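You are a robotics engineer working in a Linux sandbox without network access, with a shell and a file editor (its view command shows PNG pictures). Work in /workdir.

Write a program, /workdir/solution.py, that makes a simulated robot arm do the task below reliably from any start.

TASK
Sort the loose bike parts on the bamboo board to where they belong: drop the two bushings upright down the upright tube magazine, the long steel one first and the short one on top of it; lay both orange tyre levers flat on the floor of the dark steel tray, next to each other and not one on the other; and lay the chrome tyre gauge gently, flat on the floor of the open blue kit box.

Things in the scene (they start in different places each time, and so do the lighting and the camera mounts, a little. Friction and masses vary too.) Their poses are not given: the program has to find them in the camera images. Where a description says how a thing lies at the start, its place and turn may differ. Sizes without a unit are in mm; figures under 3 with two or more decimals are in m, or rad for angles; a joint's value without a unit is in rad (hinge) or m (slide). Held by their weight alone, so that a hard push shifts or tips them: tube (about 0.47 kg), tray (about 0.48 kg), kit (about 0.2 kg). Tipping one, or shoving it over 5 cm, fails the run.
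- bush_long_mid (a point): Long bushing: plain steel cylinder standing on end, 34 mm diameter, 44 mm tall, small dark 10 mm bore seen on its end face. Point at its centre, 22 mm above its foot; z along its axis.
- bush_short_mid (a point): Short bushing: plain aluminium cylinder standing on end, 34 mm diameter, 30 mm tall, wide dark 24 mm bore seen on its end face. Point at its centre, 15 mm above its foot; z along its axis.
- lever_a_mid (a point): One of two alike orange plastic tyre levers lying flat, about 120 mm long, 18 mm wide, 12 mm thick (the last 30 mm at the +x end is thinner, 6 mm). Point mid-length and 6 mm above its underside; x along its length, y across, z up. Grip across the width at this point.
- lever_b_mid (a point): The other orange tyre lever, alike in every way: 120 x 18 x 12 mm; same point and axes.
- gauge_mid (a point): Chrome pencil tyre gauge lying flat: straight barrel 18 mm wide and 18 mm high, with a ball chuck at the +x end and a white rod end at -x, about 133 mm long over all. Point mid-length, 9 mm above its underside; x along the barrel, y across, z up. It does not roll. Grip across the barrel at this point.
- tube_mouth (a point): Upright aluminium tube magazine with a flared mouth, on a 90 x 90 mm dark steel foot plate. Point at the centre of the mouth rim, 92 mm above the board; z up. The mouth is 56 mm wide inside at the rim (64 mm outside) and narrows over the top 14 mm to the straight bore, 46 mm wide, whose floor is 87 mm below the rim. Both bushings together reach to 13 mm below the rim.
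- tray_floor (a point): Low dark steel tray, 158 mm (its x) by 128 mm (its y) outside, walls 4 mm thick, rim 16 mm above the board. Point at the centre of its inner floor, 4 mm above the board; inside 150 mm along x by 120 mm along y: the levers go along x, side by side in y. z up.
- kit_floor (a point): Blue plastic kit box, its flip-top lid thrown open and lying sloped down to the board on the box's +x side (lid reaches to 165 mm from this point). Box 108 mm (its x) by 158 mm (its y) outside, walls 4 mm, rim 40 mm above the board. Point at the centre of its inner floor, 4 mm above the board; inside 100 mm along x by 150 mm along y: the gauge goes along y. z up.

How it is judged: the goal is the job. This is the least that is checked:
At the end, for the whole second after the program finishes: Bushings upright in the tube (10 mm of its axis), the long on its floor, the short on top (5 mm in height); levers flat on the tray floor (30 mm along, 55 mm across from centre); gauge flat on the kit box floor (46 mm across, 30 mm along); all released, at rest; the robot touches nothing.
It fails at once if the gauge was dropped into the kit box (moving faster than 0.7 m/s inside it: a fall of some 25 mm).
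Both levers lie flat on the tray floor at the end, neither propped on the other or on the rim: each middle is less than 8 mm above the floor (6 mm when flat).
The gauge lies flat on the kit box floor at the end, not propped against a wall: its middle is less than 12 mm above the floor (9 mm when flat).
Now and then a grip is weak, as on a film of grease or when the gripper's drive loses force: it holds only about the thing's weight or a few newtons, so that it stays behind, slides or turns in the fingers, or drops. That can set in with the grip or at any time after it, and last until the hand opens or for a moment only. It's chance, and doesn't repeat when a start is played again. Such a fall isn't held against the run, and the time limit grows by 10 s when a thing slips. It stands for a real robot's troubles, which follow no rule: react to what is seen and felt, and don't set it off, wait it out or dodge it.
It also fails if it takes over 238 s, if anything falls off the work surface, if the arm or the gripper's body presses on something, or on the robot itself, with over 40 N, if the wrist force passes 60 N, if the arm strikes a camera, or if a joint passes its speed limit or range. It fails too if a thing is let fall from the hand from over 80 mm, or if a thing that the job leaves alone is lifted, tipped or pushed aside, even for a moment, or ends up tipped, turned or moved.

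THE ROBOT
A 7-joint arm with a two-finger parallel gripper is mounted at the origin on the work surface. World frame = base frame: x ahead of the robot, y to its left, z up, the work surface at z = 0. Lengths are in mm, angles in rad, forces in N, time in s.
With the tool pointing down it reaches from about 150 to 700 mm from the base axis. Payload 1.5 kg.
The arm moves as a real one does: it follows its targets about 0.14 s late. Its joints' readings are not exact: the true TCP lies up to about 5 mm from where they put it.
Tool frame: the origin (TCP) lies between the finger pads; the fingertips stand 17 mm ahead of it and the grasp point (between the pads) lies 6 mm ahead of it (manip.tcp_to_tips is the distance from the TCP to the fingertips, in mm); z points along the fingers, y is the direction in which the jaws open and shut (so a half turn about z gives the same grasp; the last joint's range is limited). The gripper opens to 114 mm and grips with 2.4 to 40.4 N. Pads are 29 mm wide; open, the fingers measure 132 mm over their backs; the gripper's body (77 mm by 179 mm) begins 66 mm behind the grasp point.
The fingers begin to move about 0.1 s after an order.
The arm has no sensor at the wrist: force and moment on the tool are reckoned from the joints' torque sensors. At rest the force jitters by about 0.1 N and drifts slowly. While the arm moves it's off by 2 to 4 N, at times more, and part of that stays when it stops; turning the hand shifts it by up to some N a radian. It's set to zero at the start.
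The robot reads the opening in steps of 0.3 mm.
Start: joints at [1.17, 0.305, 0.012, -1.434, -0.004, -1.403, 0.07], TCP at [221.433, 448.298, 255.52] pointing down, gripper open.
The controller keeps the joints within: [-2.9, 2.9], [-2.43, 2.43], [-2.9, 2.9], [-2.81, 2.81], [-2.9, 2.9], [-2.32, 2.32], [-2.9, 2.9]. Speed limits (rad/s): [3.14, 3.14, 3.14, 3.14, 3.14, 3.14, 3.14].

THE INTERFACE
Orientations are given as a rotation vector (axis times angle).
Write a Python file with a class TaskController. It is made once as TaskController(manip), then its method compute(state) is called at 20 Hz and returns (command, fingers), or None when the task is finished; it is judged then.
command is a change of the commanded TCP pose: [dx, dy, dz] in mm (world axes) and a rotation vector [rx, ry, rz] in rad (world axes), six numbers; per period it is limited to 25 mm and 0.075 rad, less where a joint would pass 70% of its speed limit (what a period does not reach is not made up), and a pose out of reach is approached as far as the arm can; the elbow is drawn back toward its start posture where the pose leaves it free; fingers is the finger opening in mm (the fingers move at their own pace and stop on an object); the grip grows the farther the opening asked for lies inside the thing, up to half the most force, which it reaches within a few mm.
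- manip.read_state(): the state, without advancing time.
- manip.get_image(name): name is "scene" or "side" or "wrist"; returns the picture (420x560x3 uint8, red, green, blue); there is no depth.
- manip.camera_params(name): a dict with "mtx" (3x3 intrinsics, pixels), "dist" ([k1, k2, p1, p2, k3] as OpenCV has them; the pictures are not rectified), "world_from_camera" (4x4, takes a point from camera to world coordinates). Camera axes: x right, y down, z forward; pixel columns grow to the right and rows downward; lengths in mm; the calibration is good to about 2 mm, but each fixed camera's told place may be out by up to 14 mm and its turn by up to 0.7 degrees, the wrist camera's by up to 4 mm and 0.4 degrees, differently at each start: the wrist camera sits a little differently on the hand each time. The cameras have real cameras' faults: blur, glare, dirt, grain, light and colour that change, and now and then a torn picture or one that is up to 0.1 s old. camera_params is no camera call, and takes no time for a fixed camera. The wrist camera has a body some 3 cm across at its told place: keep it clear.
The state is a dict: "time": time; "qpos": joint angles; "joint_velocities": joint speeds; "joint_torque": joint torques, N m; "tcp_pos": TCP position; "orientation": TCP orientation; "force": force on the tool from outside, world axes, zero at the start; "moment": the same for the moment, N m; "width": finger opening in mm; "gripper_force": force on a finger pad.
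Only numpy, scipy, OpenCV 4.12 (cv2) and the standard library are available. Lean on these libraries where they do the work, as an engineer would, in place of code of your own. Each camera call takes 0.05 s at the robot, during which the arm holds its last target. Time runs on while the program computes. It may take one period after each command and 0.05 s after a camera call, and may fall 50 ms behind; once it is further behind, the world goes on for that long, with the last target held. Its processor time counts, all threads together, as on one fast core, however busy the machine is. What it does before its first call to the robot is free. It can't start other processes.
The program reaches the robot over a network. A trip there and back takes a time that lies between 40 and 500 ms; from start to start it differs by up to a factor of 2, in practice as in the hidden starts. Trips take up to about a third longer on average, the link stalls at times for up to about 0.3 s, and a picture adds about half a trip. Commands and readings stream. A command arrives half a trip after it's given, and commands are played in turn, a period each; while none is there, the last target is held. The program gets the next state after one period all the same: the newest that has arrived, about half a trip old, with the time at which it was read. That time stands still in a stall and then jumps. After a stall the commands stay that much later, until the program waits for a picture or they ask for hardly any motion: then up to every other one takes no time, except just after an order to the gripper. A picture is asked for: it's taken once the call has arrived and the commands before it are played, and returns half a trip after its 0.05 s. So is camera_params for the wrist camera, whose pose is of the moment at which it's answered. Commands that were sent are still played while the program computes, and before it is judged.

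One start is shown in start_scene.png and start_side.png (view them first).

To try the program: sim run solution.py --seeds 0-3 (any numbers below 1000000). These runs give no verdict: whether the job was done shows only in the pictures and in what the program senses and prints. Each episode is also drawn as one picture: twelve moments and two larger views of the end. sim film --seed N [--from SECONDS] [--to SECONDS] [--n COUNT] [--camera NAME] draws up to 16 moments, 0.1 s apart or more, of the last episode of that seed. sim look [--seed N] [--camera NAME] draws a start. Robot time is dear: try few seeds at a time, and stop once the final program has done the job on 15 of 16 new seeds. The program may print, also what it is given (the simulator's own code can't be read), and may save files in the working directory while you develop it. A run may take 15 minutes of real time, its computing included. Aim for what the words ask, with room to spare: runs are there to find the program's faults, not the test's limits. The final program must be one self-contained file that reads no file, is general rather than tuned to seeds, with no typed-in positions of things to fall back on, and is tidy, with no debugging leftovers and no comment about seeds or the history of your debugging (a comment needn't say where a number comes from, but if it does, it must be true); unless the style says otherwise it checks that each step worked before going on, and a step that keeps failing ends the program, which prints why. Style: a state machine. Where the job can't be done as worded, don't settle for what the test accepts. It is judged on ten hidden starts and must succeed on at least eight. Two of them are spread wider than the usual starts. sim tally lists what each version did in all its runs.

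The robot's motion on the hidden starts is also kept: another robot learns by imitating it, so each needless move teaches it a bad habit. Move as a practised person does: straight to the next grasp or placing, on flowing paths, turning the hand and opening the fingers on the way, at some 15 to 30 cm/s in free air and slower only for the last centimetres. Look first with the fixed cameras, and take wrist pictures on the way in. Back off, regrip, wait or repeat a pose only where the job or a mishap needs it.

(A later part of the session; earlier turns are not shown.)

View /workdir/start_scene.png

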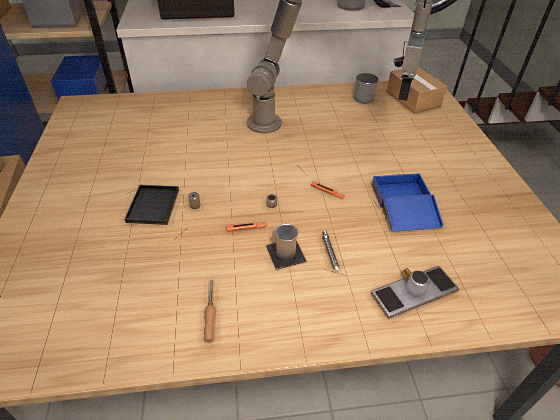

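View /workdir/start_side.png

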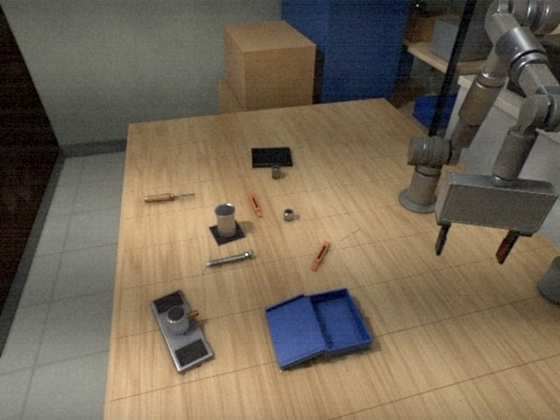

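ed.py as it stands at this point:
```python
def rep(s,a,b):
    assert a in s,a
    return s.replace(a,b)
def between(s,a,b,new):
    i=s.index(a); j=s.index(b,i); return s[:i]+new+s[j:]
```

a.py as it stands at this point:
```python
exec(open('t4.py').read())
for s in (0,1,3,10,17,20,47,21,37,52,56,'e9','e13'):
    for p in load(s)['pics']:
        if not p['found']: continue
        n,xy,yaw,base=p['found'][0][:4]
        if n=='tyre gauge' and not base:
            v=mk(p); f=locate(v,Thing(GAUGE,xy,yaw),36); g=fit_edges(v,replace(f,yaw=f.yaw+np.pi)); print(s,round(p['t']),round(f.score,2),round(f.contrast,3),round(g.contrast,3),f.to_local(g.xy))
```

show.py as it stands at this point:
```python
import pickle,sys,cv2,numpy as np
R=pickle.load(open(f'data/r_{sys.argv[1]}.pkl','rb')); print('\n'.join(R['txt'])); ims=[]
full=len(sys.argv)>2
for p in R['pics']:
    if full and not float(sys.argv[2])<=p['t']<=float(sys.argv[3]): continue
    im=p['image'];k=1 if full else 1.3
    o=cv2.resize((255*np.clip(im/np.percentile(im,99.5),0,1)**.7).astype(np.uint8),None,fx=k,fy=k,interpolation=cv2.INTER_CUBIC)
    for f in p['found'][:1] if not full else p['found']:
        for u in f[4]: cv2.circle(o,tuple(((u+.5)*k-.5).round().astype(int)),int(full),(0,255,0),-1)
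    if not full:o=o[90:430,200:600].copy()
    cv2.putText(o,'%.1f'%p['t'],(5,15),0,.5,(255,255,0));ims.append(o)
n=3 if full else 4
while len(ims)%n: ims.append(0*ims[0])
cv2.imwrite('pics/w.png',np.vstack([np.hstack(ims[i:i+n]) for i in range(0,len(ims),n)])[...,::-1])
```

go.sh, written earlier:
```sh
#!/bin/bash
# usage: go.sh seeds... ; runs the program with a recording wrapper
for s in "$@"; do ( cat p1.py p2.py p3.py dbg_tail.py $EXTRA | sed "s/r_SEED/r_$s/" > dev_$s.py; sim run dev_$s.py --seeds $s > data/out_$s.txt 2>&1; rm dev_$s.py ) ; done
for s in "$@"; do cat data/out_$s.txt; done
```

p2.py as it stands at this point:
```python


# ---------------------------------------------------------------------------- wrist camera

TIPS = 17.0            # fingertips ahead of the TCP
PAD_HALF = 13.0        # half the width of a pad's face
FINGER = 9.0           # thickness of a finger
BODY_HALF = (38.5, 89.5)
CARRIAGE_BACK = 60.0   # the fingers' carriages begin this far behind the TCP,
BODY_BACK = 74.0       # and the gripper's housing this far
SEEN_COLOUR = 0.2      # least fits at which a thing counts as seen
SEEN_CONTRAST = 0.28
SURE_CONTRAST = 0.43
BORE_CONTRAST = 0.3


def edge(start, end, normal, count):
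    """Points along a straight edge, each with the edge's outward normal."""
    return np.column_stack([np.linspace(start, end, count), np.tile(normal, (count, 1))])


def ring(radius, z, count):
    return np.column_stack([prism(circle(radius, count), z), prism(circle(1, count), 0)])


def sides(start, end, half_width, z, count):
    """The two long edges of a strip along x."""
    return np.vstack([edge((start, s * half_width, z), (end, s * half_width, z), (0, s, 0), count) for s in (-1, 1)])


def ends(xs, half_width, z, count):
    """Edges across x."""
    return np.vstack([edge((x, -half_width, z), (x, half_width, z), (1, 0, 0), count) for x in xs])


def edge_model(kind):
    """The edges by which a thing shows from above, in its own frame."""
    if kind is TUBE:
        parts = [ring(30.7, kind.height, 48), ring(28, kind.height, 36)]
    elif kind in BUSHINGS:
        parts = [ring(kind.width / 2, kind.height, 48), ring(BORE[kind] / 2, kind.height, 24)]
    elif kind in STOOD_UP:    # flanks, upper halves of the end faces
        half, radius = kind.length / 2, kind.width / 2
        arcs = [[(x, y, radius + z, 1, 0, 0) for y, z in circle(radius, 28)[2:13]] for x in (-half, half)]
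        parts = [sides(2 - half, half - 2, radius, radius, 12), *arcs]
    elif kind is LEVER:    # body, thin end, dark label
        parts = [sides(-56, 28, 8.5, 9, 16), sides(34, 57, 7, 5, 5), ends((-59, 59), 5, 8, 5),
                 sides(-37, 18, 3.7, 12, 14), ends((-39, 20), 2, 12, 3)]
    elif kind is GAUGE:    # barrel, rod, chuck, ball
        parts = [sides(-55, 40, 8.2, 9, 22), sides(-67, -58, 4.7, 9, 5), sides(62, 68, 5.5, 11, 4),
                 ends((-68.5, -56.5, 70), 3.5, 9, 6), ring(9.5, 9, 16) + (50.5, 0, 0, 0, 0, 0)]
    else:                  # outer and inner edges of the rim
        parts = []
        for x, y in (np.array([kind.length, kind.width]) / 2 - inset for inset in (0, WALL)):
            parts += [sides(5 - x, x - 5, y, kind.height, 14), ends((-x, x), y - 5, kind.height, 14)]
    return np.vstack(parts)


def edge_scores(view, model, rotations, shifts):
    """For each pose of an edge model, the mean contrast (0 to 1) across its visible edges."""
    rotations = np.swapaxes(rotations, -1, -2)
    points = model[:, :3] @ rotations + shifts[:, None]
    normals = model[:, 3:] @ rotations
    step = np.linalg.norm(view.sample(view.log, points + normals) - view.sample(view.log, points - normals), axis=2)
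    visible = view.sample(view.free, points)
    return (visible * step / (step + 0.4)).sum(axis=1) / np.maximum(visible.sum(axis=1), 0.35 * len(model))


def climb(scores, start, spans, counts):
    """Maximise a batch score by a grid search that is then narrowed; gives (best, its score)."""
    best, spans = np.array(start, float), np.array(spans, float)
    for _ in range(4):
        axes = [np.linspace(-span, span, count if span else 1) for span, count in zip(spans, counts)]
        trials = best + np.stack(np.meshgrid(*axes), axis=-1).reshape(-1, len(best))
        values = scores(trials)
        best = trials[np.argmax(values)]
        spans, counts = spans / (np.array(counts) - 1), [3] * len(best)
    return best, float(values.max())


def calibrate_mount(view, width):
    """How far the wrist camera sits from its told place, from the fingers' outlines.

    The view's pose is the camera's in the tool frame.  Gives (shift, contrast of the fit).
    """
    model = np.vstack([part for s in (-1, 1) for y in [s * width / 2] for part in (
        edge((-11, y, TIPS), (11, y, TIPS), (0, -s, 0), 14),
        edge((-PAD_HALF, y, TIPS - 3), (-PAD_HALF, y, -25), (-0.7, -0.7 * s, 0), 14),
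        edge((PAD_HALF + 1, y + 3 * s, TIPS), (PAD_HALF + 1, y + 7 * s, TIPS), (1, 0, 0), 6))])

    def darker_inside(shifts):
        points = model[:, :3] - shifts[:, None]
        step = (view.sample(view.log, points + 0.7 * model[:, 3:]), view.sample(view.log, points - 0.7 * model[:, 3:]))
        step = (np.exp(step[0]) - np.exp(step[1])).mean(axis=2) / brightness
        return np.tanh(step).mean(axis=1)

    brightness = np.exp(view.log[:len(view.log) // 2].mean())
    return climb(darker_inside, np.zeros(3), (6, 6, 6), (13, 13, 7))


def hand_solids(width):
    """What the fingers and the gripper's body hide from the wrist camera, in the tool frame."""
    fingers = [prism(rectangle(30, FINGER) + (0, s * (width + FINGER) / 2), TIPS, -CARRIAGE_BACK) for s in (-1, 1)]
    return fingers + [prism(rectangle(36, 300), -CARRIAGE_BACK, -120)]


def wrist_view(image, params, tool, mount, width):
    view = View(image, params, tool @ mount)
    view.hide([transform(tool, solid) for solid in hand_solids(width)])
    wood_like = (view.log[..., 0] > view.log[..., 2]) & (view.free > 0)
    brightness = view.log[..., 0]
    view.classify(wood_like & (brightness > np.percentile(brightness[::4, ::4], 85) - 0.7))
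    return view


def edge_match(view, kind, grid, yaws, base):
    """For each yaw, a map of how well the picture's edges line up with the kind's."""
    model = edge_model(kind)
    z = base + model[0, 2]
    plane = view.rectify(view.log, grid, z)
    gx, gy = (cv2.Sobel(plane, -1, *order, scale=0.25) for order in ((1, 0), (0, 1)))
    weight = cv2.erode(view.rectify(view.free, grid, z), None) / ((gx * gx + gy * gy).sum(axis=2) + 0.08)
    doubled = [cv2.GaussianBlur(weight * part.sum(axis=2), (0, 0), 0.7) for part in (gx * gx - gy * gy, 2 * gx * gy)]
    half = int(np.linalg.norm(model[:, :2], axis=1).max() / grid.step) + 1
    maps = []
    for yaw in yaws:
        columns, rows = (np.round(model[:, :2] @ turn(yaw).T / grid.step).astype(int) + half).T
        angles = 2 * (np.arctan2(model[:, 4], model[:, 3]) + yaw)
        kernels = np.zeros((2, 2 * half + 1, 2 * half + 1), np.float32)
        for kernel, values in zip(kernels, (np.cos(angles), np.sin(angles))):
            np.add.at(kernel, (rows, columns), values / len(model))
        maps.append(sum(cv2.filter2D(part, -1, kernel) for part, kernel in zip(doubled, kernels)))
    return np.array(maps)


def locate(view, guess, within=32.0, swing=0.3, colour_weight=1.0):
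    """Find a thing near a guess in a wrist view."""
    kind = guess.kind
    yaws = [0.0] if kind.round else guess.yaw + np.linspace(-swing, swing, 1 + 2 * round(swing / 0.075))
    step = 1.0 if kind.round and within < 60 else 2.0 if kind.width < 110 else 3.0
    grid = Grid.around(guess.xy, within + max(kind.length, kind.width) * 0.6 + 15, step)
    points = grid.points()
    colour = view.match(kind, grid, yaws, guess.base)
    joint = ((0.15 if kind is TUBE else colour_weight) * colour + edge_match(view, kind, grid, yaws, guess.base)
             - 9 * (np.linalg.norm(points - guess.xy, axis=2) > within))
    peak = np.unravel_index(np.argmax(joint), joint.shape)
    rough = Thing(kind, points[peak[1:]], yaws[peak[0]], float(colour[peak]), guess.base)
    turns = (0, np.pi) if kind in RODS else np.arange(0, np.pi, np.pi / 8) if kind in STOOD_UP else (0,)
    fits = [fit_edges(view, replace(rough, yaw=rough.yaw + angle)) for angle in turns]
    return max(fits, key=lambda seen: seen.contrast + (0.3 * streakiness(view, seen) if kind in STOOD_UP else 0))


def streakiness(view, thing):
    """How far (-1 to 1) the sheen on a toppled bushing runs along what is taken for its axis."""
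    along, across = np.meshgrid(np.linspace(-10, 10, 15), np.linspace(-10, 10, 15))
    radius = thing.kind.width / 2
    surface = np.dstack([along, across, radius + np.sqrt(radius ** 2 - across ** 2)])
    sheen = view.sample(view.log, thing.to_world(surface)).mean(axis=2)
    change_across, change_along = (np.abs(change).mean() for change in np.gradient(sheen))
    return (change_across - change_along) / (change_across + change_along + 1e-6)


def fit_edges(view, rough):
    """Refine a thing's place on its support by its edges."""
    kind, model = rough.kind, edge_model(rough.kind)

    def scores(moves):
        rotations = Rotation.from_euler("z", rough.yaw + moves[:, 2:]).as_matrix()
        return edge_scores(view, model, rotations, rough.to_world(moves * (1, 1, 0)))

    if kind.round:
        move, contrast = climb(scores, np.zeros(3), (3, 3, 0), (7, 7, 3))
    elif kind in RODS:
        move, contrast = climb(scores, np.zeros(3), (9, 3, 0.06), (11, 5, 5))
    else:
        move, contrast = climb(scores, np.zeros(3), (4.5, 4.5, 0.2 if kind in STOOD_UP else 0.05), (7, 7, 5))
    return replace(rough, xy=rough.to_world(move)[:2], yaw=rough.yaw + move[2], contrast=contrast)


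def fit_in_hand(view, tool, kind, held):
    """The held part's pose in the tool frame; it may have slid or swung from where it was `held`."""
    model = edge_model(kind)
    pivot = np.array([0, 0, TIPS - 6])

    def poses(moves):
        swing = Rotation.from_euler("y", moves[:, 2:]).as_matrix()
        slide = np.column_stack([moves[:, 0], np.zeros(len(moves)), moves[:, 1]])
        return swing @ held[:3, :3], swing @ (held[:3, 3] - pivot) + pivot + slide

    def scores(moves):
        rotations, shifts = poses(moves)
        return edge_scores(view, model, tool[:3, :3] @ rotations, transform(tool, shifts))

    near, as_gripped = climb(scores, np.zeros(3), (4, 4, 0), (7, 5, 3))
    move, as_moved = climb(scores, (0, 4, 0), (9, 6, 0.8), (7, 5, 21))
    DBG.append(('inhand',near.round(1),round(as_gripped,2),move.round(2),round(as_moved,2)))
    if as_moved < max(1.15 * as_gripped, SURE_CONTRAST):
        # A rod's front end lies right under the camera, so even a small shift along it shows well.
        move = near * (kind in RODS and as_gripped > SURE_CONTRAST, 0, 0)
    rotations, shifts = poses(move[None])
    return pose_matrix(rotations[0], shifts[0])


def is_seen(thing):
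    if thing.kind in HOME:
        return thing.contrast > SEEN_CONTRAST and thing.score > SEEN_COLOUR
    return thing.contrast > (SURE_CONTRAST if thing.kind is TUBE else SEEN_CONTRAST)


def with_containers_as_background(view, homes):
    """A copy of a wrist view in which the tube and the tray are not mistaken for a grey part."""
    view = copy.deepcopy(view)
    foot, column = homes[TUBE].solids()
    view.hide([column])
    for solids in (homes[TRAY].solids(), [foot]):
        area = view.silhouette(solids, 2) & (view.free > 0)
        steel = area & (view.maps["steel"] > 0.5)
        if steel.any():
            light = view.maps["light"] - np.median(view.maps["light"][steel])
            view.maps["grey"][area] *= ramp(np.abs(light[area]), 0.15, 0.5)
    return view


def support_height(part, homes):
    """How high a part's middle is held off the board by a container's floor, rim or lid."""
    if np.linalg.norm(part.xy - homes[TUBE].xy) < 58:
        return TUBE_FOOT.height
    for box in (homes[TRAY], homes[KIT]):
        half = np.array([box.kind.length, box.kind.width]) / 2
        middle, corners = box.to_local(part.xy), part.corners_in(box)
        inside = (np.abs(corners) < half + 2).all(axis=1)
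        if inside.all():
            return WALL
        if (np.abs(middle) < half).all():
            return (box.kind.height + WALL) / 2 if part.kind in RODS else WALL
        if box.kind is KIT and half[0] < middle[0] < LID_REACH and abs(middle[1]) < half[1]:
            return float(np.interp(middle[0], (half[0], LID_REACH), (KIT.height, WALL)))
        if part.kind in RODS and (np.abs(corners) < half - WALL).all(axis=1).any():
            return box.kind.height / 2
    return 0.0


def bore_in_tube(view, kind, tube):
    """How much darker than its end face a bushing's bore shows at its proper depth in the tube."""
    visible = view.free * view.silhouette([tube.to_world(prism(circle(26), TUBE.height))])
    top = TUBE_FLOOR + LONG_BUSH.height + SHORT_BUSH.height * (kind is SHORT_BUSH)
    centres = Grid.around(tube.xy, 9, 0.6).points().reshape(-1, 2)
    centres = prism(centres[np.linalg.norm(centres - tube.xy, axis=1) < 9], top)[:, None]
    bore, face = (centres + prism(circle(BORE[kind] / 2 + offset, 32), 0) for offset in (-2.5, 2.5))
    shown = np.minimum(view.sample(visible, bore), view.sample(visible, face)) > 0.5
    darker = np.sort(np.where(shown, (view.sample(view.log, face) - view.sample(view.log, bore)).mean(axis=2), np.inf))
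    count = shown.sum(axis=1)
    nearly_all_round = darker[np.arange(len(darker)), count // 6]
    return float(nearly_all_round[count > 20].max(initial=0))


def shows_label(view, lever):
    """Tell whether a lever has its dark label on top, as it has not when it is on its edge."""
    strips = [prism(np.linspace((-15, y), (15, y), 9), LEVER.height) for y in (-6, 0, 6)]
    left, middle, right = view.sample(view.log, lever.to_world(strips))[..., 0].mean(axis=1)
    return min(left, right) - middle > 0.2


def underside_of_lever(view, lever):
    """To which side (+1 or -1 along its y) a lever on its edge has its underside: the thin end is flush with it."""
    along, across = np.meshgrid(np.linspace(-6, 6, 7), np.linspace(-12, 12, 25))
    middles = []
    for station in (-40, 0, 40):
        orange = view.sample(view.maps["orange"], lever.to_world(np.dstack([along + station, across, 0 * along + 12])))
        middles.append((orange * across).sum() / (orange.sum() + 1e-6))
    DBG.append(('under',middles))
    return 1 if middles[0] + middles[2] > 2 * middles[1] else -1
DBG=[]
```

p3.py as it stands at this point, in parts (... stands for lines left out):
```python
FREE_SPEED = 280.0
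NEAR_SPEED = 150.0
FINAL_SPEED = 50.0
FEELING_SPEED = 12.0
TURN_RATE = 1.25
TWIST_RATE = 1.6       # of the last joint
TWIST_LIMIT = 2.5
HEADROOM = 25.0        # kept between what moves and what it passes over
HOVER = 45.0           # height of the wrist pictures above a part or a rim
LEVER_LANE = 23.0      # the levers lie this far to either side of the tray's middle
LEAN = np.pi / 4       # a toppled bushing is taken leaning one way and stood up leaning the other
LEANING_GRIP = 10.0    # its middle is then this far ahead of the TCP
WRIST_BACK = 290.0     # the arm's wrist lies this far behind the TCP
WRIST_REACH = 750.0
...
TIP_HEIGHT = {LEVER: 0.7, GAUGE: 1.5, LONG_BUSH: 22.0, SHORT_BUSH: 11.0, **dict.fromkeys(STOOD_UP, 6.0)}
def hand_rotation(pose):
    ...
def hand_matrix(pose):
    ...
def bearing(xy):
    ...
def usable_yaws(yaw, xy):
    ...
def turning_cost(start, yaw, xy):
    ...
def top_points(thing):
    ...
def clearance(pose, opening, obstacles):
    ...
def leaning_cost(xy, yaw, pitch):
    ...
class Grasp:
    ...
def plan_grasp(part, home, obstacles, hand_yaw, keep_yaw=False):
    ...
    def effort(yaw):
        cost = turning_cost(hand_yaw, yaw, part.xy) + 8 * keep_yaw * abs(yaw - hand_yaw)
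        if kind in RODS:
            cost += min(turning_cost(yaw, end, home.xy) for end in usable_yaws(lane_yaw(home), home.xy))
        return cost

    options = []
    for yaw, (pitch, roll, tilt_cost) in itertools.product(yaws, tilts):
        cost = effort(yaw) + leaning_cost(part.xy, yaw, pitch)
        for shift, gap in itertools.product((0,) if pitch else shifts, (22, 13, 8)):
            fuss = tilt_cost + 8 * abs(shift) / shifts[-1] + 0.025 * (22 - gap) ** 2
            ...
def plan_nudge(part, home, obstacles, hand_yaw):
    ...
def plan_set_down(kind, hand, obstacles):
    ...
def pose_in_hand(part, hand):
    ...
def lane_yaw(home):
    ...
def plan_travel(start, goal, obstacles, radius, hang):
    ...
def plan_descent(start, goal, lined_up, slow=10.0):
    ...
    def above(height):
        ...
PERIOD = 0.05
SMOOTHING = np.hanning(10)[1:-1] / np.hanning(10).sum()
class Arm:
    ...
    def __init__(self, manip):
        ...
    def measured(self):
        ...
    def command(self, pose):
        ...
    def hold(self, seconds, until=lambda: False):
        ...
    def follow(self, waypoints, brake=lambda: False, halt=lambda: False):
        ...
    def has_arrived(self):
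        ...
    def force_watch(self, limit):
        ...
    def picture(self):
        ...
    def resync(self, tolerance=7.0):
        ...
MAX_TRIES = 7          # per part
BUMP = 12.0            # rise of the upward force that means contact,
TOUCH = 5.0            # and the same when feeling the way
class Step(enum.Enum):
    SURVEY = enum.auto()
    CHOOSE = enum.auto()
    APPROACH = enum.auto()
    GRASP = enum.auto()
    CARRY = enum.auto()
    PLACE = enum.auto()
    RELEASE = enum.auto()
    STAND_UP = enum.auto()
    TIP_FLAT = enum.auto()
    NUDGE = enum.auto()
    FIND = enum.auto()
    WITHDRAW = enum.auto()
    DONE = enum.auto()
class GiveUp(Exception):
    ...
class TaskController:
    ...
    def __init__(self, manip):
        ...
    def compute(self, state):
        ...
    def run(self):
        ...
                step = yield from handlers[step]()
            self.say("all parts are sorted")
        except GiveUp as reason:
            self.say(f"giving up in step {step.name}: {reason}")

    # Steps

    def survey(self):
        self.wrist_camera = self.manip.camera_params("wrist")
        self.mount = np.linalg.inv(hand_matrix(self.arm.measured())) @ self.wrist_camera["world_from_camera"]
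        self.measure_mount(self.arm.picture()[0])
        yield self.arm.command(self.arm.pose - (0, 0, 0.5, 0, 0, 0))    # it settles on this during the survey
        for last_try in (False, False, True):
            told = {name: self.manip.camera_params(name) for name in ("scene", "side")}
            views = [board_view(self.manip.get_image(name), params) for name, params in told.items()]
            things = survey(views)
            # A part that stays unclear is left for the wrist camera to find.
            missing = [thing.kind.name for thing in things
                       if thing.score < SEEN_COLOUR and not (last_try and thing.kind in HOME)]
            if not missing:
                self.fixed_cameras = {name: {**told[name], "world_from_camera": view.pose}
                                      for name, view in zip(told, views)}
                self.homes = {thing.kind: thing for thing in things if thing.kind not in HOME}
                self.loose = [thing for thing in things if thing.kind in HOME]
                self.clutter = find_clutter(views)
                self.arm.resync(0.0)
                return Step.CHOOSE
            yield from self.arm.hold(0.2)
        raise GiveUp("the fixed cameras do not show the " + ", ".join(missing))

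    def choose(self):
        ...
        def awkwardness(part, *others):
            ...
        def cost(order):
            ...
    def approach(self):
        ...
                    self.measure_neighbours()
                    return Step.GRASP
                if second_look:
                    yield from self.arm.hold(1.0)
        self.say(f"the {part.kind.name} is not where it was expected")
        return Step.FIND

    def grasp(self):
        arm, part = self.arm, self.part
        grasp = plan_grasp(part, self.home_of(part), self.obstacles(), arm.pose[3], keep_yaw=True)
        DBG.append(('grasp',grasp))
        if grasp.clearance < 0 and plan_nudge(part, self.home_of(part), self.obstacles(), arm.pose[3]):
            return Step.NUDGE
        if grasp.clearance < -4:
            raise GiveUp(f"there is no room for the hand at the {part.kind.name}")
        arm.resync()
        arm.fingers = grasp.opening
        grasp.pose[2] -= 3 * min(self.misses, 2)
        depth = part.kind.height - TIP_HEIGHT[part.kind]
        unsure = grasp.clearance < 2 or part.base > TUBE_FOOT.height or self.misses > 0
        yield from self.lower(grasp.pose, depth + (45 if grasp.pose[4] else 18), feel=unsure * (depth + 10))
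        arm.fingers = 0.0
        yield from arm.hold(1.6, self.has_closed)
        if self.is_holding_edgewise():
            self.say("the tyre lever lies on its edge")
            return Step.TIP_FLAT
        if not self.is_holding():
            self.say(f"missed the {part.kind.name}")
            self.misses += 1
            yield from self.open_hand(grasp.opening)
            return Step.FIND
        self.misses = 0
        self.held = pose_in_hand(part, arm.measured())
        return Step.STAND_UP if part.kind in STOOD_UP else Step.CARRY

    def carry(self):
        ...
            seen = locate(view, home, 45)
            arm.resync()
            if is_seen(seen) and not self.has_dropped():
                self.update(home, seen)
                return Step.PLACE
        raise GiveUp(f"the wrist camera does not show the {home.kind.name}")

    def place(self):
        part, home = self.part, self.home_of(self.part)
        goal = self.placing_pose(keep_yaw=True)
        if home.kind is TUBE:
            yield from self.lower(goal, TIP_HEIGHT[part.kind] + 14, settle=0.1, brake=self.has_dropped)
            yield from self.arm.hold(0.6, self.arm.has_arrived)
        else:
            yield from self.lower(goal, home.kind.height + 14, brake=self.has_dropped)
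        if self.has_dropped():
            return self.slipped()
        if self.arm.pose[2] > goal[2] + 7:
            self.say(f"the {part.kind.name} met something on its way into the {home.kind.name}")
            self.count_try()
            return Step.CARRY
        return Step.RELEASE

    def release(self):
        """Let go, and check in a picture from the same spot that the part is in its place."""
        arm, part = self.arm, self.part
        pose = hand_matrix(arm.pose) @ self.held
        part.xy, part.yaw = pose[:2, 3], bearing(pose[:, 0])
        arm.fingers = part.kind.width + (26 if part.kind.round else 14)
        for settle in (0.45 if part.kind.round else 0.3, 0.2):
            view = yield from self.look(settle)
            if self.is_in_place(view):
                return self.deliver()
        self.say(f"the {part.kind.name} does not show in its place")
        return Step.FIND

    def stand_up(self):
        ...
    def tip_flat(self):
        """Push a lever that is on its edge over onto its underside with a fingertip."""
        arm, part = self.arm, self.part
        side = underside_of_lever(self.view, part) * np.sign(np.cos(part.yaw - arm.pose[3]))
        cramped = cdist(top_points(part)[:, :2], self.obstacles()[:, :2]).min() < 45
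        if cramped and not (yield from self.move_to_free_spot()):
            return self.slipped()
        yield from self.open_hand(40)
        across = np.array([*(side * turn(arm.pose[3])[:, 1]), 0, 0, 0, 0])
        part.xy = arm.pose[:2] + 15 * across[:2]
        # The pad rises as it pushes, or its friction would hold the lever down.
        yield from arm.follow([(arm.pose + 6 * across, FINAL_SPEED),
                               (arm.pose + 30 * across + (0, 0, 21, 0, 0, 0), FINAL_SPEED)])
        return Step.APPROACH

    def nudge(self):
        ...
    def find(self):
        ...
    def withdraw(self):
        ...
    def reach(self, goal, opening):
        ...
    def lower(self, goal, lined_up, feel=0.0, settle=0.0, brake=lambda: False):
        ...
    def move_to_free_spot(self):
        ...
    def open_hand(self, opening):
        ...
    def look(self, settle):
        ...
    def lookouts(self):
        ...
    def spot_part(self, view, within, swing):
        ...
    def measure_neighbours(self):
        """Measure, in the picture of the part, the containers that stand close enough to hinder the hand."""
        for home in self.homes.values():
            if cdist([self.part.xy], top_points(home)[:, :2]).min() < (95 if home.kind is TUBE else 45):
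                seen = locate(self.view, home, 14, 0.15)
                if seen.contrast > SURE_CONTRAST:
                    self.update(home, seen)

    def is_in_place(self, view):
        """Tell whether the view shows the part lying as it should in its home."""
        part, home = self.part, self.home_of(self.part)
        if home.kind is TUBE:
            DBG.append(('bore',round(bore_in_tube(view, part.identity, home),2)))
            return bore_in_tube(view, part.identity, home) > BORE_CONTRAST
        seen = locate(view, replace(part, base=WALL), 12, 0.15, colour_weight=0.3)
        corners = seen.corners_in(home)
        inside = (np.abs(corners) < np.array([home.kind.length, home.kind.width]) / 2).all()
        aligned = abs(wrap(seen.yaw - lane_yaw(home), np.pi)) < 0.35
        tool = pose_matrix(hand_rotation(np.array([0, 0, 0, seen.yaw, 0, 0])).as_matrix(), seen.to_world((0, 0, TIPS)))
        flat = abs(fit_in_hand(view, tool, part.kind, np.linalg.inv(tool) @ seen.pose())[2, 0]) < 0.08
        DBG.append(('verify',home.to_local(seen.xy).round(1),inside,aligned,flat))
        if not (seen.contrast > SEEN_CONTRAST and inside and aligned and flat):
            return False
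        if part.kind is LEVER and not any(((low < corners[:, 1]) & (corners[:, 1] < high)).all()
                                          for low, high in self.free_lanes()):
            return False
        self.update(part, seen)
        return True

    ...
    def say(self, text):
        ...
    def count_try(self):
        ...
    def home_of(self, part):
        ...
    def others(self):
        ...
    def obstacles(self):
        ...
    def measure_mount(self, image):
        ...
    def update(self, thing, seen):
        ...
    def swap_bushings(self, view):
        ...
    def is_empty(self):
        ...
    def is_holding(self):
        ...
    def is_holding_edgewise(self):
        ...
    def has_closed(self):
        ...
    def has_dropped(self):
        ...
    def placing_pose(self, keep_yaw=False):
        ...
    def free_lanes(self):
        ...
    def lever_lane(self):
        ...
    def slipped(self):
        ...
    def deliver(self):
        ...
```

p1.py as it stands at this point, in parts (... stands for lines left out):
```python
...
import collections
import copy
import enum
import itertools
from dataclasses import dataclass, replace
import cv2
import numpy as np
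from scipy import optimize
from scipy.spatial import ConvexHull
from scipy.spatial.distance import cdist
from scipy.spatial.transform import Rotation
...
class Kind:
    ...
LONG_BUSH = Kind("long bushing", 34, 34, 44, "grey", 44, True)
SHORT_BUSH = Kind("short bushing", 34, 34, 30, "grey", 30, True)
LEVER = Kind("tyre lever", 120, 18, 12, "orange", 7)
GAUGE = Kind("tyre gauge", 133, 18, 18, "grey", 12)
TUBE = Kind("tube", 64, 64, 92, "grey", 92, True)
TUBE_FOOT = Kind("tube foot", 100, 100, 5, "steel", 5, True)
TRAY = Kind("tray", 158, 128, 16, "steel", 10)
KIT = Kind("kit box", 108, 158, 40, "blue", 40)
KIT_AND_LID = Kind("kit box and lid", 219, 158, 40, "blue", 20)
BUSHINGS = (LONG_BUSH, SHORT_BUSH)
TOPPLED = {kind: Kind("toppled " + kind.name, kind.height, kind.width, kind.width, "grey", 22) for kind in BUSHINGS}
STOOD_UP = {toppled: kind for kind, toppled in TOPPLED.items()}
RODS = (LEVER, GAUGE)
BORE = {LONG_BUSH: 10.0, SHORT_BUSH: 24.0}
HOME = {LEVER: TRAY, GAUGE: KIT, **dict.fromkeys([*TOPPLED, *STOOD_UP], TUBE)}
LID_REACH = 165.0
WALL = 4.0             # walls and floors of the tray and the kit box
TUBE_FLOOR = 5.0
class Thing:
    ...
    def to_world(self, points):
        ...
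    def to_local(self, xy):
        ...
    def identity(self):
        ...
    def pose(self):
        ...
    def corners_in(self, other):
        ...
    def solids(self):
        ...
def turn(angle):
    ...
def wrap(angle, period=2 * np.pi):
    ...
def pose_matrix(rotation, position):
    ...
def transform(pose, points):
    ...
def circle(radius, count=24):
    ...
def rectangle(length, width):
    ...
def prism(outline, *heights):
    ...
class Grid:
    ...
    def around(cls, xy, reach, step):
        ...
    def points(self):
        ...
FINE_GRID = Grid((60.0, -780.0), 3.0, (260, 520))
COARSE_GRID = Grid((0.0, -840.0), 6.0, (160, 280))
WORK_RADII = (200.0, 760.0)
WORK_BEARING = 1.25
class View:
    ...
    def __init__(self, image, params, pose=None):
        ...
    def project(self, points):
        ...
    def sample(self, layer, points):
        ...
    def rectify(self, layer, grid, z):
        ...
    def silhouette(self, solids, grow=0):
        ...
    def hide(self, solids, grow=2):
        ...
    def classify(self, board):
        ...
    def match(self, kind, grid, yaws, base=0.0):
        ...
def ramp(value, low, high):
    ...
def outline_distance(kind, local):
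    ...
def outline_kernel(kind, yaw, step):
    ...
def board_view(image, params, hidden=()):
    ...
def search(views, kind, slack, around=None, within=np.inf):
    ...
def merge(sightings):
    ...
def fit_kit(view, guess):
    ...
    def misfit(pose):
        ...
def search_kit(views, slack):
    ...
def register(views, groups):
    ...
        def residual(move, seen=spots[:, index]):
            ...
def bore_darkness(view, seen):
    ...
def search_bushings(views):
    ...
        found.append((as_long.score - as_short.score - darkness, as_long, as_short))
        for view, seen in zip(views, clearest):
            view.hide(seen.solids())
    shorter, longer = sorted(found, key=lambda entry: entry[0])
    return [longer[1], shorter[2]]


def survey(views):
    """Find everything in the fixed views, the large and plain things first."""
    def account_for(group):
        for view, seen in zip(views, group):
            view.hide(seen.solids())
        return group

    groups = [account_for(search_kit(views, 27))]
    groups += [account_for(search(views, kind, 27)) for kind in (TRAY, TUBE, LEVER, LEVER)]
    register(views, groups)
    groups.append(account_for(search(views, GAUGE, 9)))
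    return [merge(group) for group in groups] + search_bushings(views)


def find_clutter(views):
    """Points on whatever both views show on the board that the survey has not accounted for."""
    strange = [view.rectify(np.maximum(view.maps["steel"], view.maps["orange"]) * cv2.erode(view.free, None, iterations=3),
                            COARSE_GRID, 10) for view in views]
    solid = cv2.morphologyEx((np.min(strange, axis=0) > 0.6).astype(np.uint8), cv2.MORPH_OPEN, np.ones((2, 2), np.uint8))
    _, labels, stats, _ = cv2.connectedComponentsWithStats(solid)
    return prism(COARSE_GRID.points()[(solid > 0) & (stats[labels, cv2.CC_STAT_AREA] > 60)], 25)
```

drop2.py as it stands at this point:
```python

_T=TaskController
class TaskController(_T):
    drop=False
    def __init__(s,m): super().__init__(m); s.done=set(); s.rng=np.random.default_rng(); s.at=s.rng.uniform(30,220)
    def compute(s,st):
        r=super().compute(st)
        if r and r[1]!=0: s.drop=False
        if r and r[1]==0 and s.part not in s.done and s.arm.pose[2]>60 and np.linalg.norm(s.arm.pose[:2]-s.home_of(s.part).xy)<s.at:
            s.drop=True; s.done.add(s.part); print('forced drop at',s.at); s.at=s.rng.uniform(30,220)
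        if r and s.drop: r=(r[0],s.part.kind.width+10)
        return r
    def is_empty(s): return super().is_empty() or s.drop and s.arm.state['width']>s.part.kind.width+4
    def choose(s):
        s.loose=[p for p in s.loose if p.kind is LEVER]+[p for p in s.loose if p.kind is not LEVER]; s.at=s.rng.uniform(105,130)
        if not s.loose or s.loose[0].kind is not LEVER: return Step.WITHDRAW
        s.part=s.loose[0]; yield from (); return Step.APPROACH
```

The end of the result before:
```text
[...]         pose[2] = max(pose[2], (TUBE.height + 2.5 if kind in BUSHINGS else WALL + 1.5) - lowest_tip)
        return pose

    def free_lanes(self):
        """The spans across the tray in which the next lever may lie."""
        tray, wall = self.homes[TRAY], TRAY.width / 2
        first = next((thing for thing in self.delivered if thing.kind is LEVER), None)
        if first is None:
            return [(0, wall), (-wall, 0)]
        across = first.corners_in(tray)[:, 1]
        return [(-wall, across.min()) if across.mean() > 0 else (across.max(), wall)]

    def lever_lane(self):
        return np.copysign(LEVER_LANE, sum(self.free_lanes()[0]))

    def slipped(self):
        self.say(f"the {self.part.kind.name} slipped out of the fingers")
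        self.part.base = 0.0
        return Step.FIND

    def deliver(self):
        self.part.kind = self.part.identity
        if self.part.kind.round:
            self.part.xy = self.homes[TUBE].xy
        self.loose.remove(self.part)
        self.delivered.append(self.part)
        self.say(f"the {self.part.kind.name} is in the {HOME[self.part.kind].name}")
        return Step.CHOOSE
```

```bash
cd /workdir; python3 - <<'E'
from ed import *
t=open('p2.py').read()
t=between(t,"    elif kind is GAUGE:","    else:                  # outer",'''    elif kind is GAUGE:    # barrel, rod, chuck, the steps between them, ball
        parts = [sides(-55, 40, 8.2, 9, 16), sides(-67, -58, 4.7, 9, 6), sides(62, 68, 5.5, 11, 4),
                 ends((-68.5, -56.5, 69.5), 3.5, 9, 6), ends((44.5,), 5.5, 15, 8),
                 ring(9.5, 9, 20)[np.r_[2:8, 13:19]] + (51.5, 0, 0, 0, 0, 0)]
''')
t=rep(t,"def support_height(",'''def strays_near(view, part, known):
    """Points on metal close to the part that belongs to none of the known things."""
    unexplained = ~view.silhouette([solid for thing in known for solid in thing.solids()], 9)
    grid = Grid.around(part.xy, 60, 2.0)
    metal = view.rectify(view.maps["grey"] * view.free * unexplained, grid, 8) > 0.8
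    return prism(grid.points()[cv2.erode(metal.astype(np.uint8), np.ones((2, 2), np.uint8)) > 0], 15)


def support_height(''')
t=rep(t,"BORE_CONTRAST = 0.3\n","")
open('p2.py','w').write(t)
s=open('p3.py').read()
s=rep(s,"8 * abs(shift) / shifts[-1]","13 * abs(shift) / shifts[-1]")
s=rep(s,'''        grasp = plan_grasp(part, self.home_of(part), self.obstacles(), arm.pose[3], keep_yaw=True)
''','''        strays = strays_near(self.view, part, [*self.homes.values(), *self.loose])
        for obstacles in (np.vstack([self.obstacles(), strays]), self.obstacles()):    # strays may be mere glare
            grasp = plan_grasp(part, self.home_of(part), obstacles, arm.pose[3], keep_yaw=True)
            if grasp.clearance > 0:
                break
''')
s=rep(s,"    def grasp(self):\n",'    def grasp(self):\n        """Descend on the part, close, and check by the opening what is held."""\n')
s=rep(s,"    def place(self):\n",'    def place(self):\n        """Lower the part into its home; it is kept in the hand if it does not get all the way."""\n')
s=rep(s,"    def survey(self):\n",'    def survey(self):\n        """Calibrate the wrist camera and find everything with the fixed cameras."""\n')
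s=rep(s,"def is_in_place(self, view):","def is_in_place(self, view, just_placed=False):")
s=rep(s,"> BORE_CONTRAST","> (0.2 if just_placed else 0.3)")
s=rep(s,"            if self.is_in_place(view):","            if self.is_in_place(view, just_placed=True):")
s=rep(s,"things = survey(views)","things = find_things(views)")
open('p3.py','w').write(s)
s=open('p1.py').read()
s=rep(s,"def survey(views)","def find_things(views)")
s=between(s,"    strange = [view.rectify","    _, labels, stats",'''    layers = [np.maximum(view.maps["steel"], view.maps["orange"]) * cv2.erode(view.free, None, iterations=3)
              for view in views]
    strange = np.min([view.rectify(layer, COARSE_GRID, 10) for view, layer in zip(views, layers)], axis=0)
    solid = cv2.morphologyEx((strange > 0.6).astype(np.uint8), cv2.MORPH_OPEN, np.ones((2, 2), np.uint8))
''')
open('p1.py','w').write(s)
E
cat >> a.py <<'E'
n=0
for s in (0,1,3,10,20,47,21,37,52,56):
    R=load(s); homes=[Thing(K[h[0]],h[1],h[2]) for h in R['homes']]; out=[]
    for p in R['pics']:
        if p['found'] and K[p['found'][0][0]] in HOME and not p['found'][0][3]:
            n,xy,yaw,base=p['found'][0][:4]; v=mk(p); f=locate(v,Thing(K[n],xy,yaw),36); out.append(len(strays_near(v,f,homes+[f])))
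    print(s,out)
E
python3 a.py; sed -i 's/uniform(105,130)/uniform(105,160)/' drop2.py; sed -i 's/s.part=s.loose\[0\]/s.part=min([p for p in s.loose if p.kind is LEVER],key=lambda p:p.xy[1])/' drop2.py; EXTRA=drop2.py ./go.sh 9
```

```text
0 28 0.81 0.468 0.406 [ 1.8 -3.4]
1 23 0.71 0.401 0.361 [2.5 0.2]
3 41 0.86 0.472 0.455 [ 0.2 -0.2]
10 33 0.78 0.44 0.392 [ 0.  -0.4]
17 27 0.82 0.438 0.378 [ 0.5 -0.6]
17 30 0.82 0.409 0.449 [-9.   3.8]
17 32 0.84 0.413 0.372 [1.3 1.1]
20 5 0.81 0.472 0.397 [ 1.8 -0.2]
47 30 0.68 0.425 0.358 [0.9 0.4]
21 23 0.74 0.438 0.395 [ 1.4 -0.9]
37 6 0.75 0.485 0.41 [ 1.3 -1.3]
52 5 0.79 0.439 0.396 [1.4 0.2]
56 5 0.77 0.443 0.396 [ 0.7 -0.2]
e9 28 0.84 0.389 0.322 [-8.8 -2.6]
e9 33 0.07 0.317 0.294 [ 2.7 -3.2]
e9 37 0.79 0.402 0.365 [ 1.1 -0. ]
e13 5 0.81 0.434 0.379 [ 2.  -1.7]
e13 11 0.1 0.284 0.28 [5.9 0.2]
e13 13 0.81 0.415 0.37 [ 2.7 -0.9]
0 [0, 0, 0, 0, 0]
1 [0, 0, 0, 0, 0]
3 [0, 0, 0, 0, 0]
10 [0, 246, 0, 0, 0]
20 [0, 0, 0, 0, 0, 0, 0]
47 [0, 0, 0, 0, 0]
21 [0, 0, 0, 0, 0]
37 [0, 0, 0, 0, 0]
52 [0, 0, 0, 0, 0]
56 [0, 0, 0, 0, 0]
seed 9: ran (55.34 s, 2.83 s of it while the program computed)
  peaks (forces smoothed over 0.04 s; joint_speed as a share of its limit): {'wrist_N': 3.83, 'joint_speed': 0.42}
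  printed:
    forced drop at 118.96997129726309
    [ 10.9 s] the tyre lever slipped out of the fingers
    [ 12.6 s] found the tyre lever
    [ 16.3 s] the tyre lever lies on its edge
    [ 24.2 s] the tyre lever lies on its edge
    [ 29.3 s] the tyre lever lies on its edge
    [ 36.6 s] the tyre lever lies on its edge
    [ 37.6 s] the tyre lever slipped out of the fingers
    [ 38.3 s] found the tyre lever
    [ 41.7 s] the tyre lever lies on its edge
    [ 49.0 s] the tyre lever lies on its edge
    [ 52.8 s] giving up in step APPROACH: the tyre lever is not in its place after 7 tries
    weak [(36.7, 9)] 11
seed 9 drawn, picture: /workdir/pics/film_90_9.png
1 run
```

```bash
cd /workdir; python3 show.py 9 | awk '$1>12' | cut -c1-230; sim film --seed 9 --from 29.6 --to 31.2 --n 12 --camera wrist; cp $(ls -t pics/part_*9.png | head -1) pics/w.png
```

View /workdir/pics/w.png

```text
12.2 ('mount', ([ 0.5, -2. ,  1. ]), 0.52) ('tyre lever', ([ 27.6, -30. ]), 0.73, 'col 0.56 con 0.33') ('tyre lever', ([2.3, 1.6]), 0.0, 'col 0.56 con 0.33') ** found the tyre lever
14.1 ('tyre lever', ([-5. ,  3.8]), 0.02, 'col 0.54 con 0.31') ('grasp', Grasp(pose=([630.2 , -55.02,  17.7 ,   0.57,   0.  ,   0.  ]), opening=40, awkwardness=0.0, clearance=31.310662322844017)) ('sync', ([ 0.15, -0.31, -0.08]))
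16.3 ** the tyre lever lies on its edge ('under', [3.0053118730957635, 2.1229930239607624, 3.9271615208002246])
22.0 ('tyre lever', ([-19.2,   4.8]), -0.02, 'col 0.56 con 0.35') ('grasp', Grasp(pose=([ 600.83, -102.75,   17.7 ,    1.38,    0.  ,    0.  ]), opening=40, awkwardness=0.0, clearance=59.18730636259369)) ('sync', ([-0.09,  0.04, -
24.2 ** the tyre lever lies on its edge ('under', [-3.5166331655596, -2.6005179870419597, -1.8710146833550725])
27.1 ('tyre lever', ([-17.7,   4. ]), -0.05, 'col 0.56 con 0.34') ('grasp', Grasp(pose=([ 597.84, -101.55,   17.7 ,    1.33,    0.  ,    0.  ]), opening=40, awkwardness=0.0, clearance=59.422897952283385)) ('sync', ([-0.1 ,  0.08, 
29.3 ** the tyre lever lies on its edge ('under', [-4.303699083785853, -2.2216547370001734, -0.2937658983179118])
34.4 ('tyre lever', ([-17.6,   2.4]), -0.04, 'col 0.57 con 0.35') ('grasp', Grasp(pose=([ 595.03, -101.62,   17.7 ,    1.36,    0.  ,    0.  ]), opening=40, awkwardness=0.0, clearance=57.360082611814896)) ('sync', ([-0.1 ,  0.06, 
36.6 ** the tyre lever lies on its edge ('under', [-3.8556857998004253, -2.254174065316081, -0.402847944138794])
37.6 ** the tyre lever slipped out of the fingers
37.9 ('tyre lever', ([-1.5,  3.9]), 0.0, 'col 0.45 con 0.31') ('tyre lever', ([ 3.2, -1.4]), -0.04, 'col 0.44 con 0.31') ** found the tyre lever
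39.6 ('tyre lever', ([ 0. , -0.9]), 0.07, 'col 0.57 con 0.32') ('grasp', Grasp(pose=([591.98, -99.98,  17.7 ,   1.39,   0.  ,   0.  ]), opening=40, awkwardness=0.0, clearance=55.99303258945684)) ('sync', ([ 0.15,  1.5 , -0.08]))
41.7 ** the tyre lever lies on its edge ('under', [0.7316924913810041, 1.7857713321809674, 0.7475948311576393])
46.8 ('tyre lever', ([-19.2,   3.7]), -0.02, 'col 0.53 con 0.32') ('grasp', Grasp(pose=([587.59, -98.73,  17.7 ,   1.38,   0.  ,   0.  ]), opening=40, awkwardness=0.0, clearance=54.813295301431324)) ('sync', ([-0.1 ,  0.06, -0.2 ]
49.0 ** the tyre lever lies on its edge ('under', [-3.703291329107979, -2.85545022638498, -2.120861631329766])
52.8 ** giving up in step APPROACH: the tyre lever is not in its place after 7 tries
picture: /workdir/pics/part_1_9.png
```

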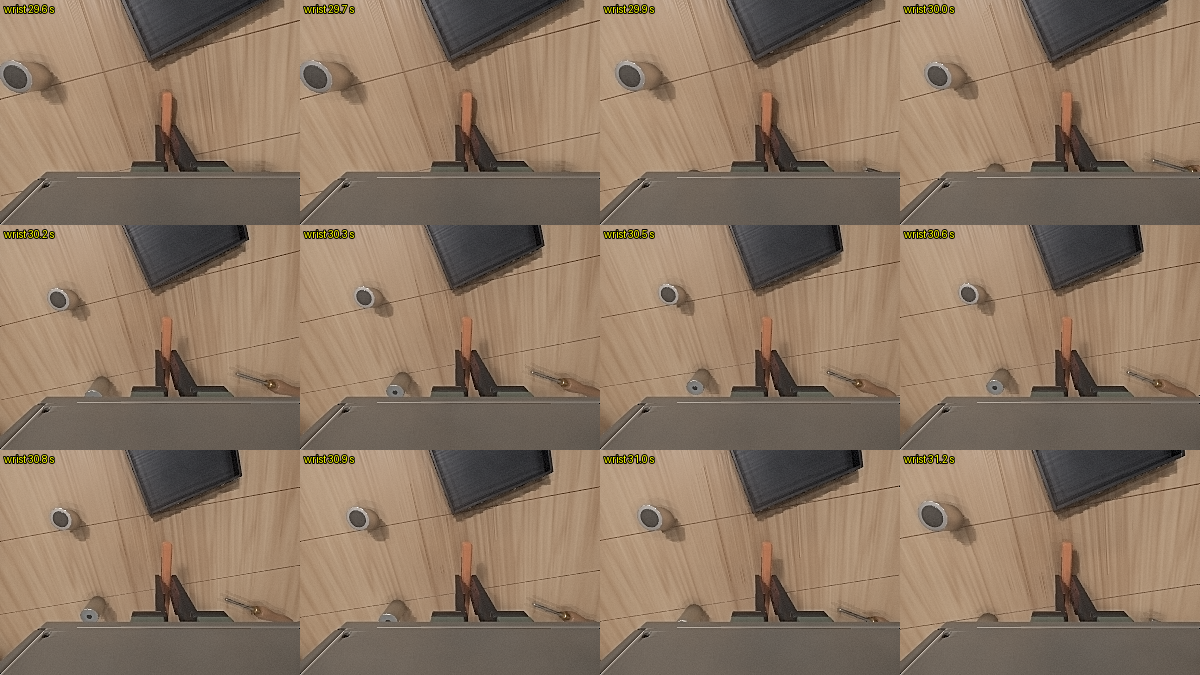

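```bash
cd /workdir; python3 - <<'E'
from ed import *
s=open('p3.py').read()
s=rep(s,"cramped = cdist(top_points(part)[:, :2], self.obstacles()[:, :2]).min() < 45","cramped = (np.abs(part.to_local(self.obstacles()[:, :2])) < 68).all(axis=1).any()")
s=rep(s,"self.open_hand(40)","self.open_hand(34)")
s=rep(s,"arm.pose + 6 * across","arm.pose + 14 * across").replace("30 * across + (0, 0, 21, 0, 0, 0)","38 * across + (0, 0, 17, 0, 0, 0)").replace("15 * across[:2]","22 * across[:2]")
open('p3.py','w').write(s)
t=open('p2.py').read()
t=rep(t,'''        orange = view.sample(view.maps["orange"], lever.to_world(np.dstack([along + station, across, 0 * along + 12])))
''','''        patch = lever.to_world(np.dstack([along + station, across, np.full_like(along, 12)]))
        orange = view.sample(view.maps["orange"] * view.free, patch)
''')
open('p2.py','w').write(t)
E
sed -i 's/uniform(105,160)/uniform(115,135)/' drop2.py; echo "MAX_TRIES=4" >> drop2.py; EXTRA=drop2.py ./go.sh 9; python3 show.py 9 | awk '$1>12' | cut -c1-200
```

```text
seed 9: ran (74.08 s, 7.43 s of it while the program computed)
  peaks (forces smoothed over 0.04 s; joint_speed as a share of its limit): {'wrist_N': 6.32, 'joint_speed': 0.45}
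  printed:
    forced drop at 130.59448010133477
    [ 10.9 s] the tyre lever slipped out of the fingers
    [ 12.5 s] found the tyre lever
    [ 20.1 s] the tyre lever is in the tray
    forced drop at 128.04235514498487
    [ 26.8 s] the tyre lever slipped out of the fingers
    [ 28.5 s] found the tyre lever
    [ 34.7 s] the tyre lever lies on its edge
    [ 43.2 s] the tyre lever lies on its edge
    [ 49.7 s] the tyre lever is not where it was expected
    [ 71.2 s] found the tyre lever
    [ 71.2 s] giving up in step APPROACH: the tyre lever is not in its place after 4 tries
    weak [] 0
seed 9 drawn, picture: /workdir/pics/film_91_9.png
1 run
12.2 ('mount', ([ 0.62, -2.12,  0.75]), 0.51) ('tyre lever', ([10.8, 30.5]), 0.4, 'col 0.61 con 0.59') ('tyre lever', ([ 0., -0.]), 0.0, 'col 0.62 con 0.59') ** found the tyre lever
14.1 ('tyre lever', ([0.5, 2.7]), 0.0, 'col 0.62 con 0.58') ('tray', ([  1.1, -11.6]), -0.06, 'col 0.93 con 0.51') ('grasp', Grasp(pose=([576.74, -18.08,  17.7 ,   0.22,   0.  ,   0.  ]), opening=40, 
17.9 ('inhand', ([-1. ,  3.8,  0. ]), 0.65, ([-0.75,  3.25, -0.03]), 0.65) ('tray', ([0.9, 1.5]), 0.0, 'col 0.68 con 0.47') ('sync', ([-0.01, -0.39, -0.02]))
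19.7 ('tyre lever', ([0.8, 0.7]), 0.0, 'col 0.49 con 0.68') ('inhand', ([0.2, 0.8, 0. ]), 0.68, ([0.  , 0.62, 0.  ]), 0.68) ('verify', ([ 0.9, 23.6]), True, True, True) ** the tyre lever is in the tra
22.5 ('tyre lever', ([-3.8, -6.8]), 0.01, 'col 0.65 con 0.49') ('grasp', Grasp(pose=([336.35, 282.9 ,  17.7 ,   0.01,   0.  ,   0.  ]), opening=40, awkwardness=0.0, clearance=100.0)) ('sync', ([ 0.18,
26.8 ** the tyre lever slipped out of the fingers
28.1 ('tyre lever', ([ 17.5, -38.9]), 0.2, 'col 0.68 con 0.35') ('tyre lever', ([0.3, 1.7]), -0.0, 'col 0.64 con 0.34') ** found the tyre lever
29.9 ('tyre lever', ([-5.9, -0.3]), 0.02, 'col 0.57 con 0.34') ('tray', ([-5. ,  0.2]), -0.01, 'col 0.84 con 0.47') ('grasp', Grasp(pose=([548.36, 106.87,  25.7 ,   0.22,   0.  ,   0.  ]), opening=26,
34.7 ** the tyre lever lies on its edge ('under', [4.523213843146493, 1.7530445756496866, 0.7328202622438225])
41.0 ('tyre lever', ([ -4.3, -10.4]), -0.1, 'col 0.43 con 0.30') ('grasp', Grasp(pose=([464.02, 205.64,  17.7 ,  -1.24,   0.  ,   0.  ]), opening=40, awkwardness=0.0, clearance=56.40403264274656)) ('s
43.2 ** the tyre lever lies on its edge ('under', [2.573104535828946, -0.5932418066831054, -0.9337121201087322])
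48.5 ('tyre lever', ([-6.7, -2.1]), -0.01, 'col 0.42 con 0.27')
49.3 ('tyre lever', ([-6.6, -2.3]), -0.01, 'col 0.43 con 0.27') ** the tyre lever is not where it was expected
50.0 ('tyre lever', ([-7.1, -3.1]), 0.0, 'col 0.43 con 0.27') ('tyre lever', ([0.7, 0.3]), -0.01, 'col 0.42 con 0.27')
51.7 ('tyre lever', ([ -1.6, -12.6]), -0.0, 'col 0.46 con 0.27') ('tyre lever', ([-5.2, 10.9]), -0.03, 'col 0.46 con 0.26')
54.4 ('tyre lever', ([-6.3, -3.4]), -0.01, 'col 0.49 con 0.26') ('tyre lever', ([ 4. , -8.8]), -0.0, 'col 0.49 con 0.27')
57.9 ('tyre lever', ([-156.3,  -11.6]), 1.48, 'col 0.06 con 0.00') ('tyre lever', ([13.8,  6.3]), -0.01, 'col 0.06 con 0.00')
61.2 ('tyre lever', ([ 126.3, -124.7]), -0.31, 'col -0.01 con 0.36') ('tyre lever', ([ 11.2, -20.3]), -0.01, 'col -0.02 con 0.36')
64.6 ('tyre lever', ([ -42.6, -132.2]), 1.04, 'col 0.00 con 0.00') ('tyre lever', ([ -7.3, -15.6]), -0.24, 'col 0.00 con 0.00')
67.9 ('tyre lever', ([140.6, -93.7]), 1.33, 'col -0.03 con 0.48') ('tyre lever', ([ 9.4, -2.6]), 0.01, 'col -0.01 con 0.48')
70.8 ('tyre lever', ([-5.7, -6.7]), -0.01, 'col 0.82 con 0.30') ('tyre lever', ([-0. ,  0.2]), -0.01, 'col 0.83 con 0.30') ** found the tyre lever ** giving up in step APPROACH: the tyre lever is not
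```

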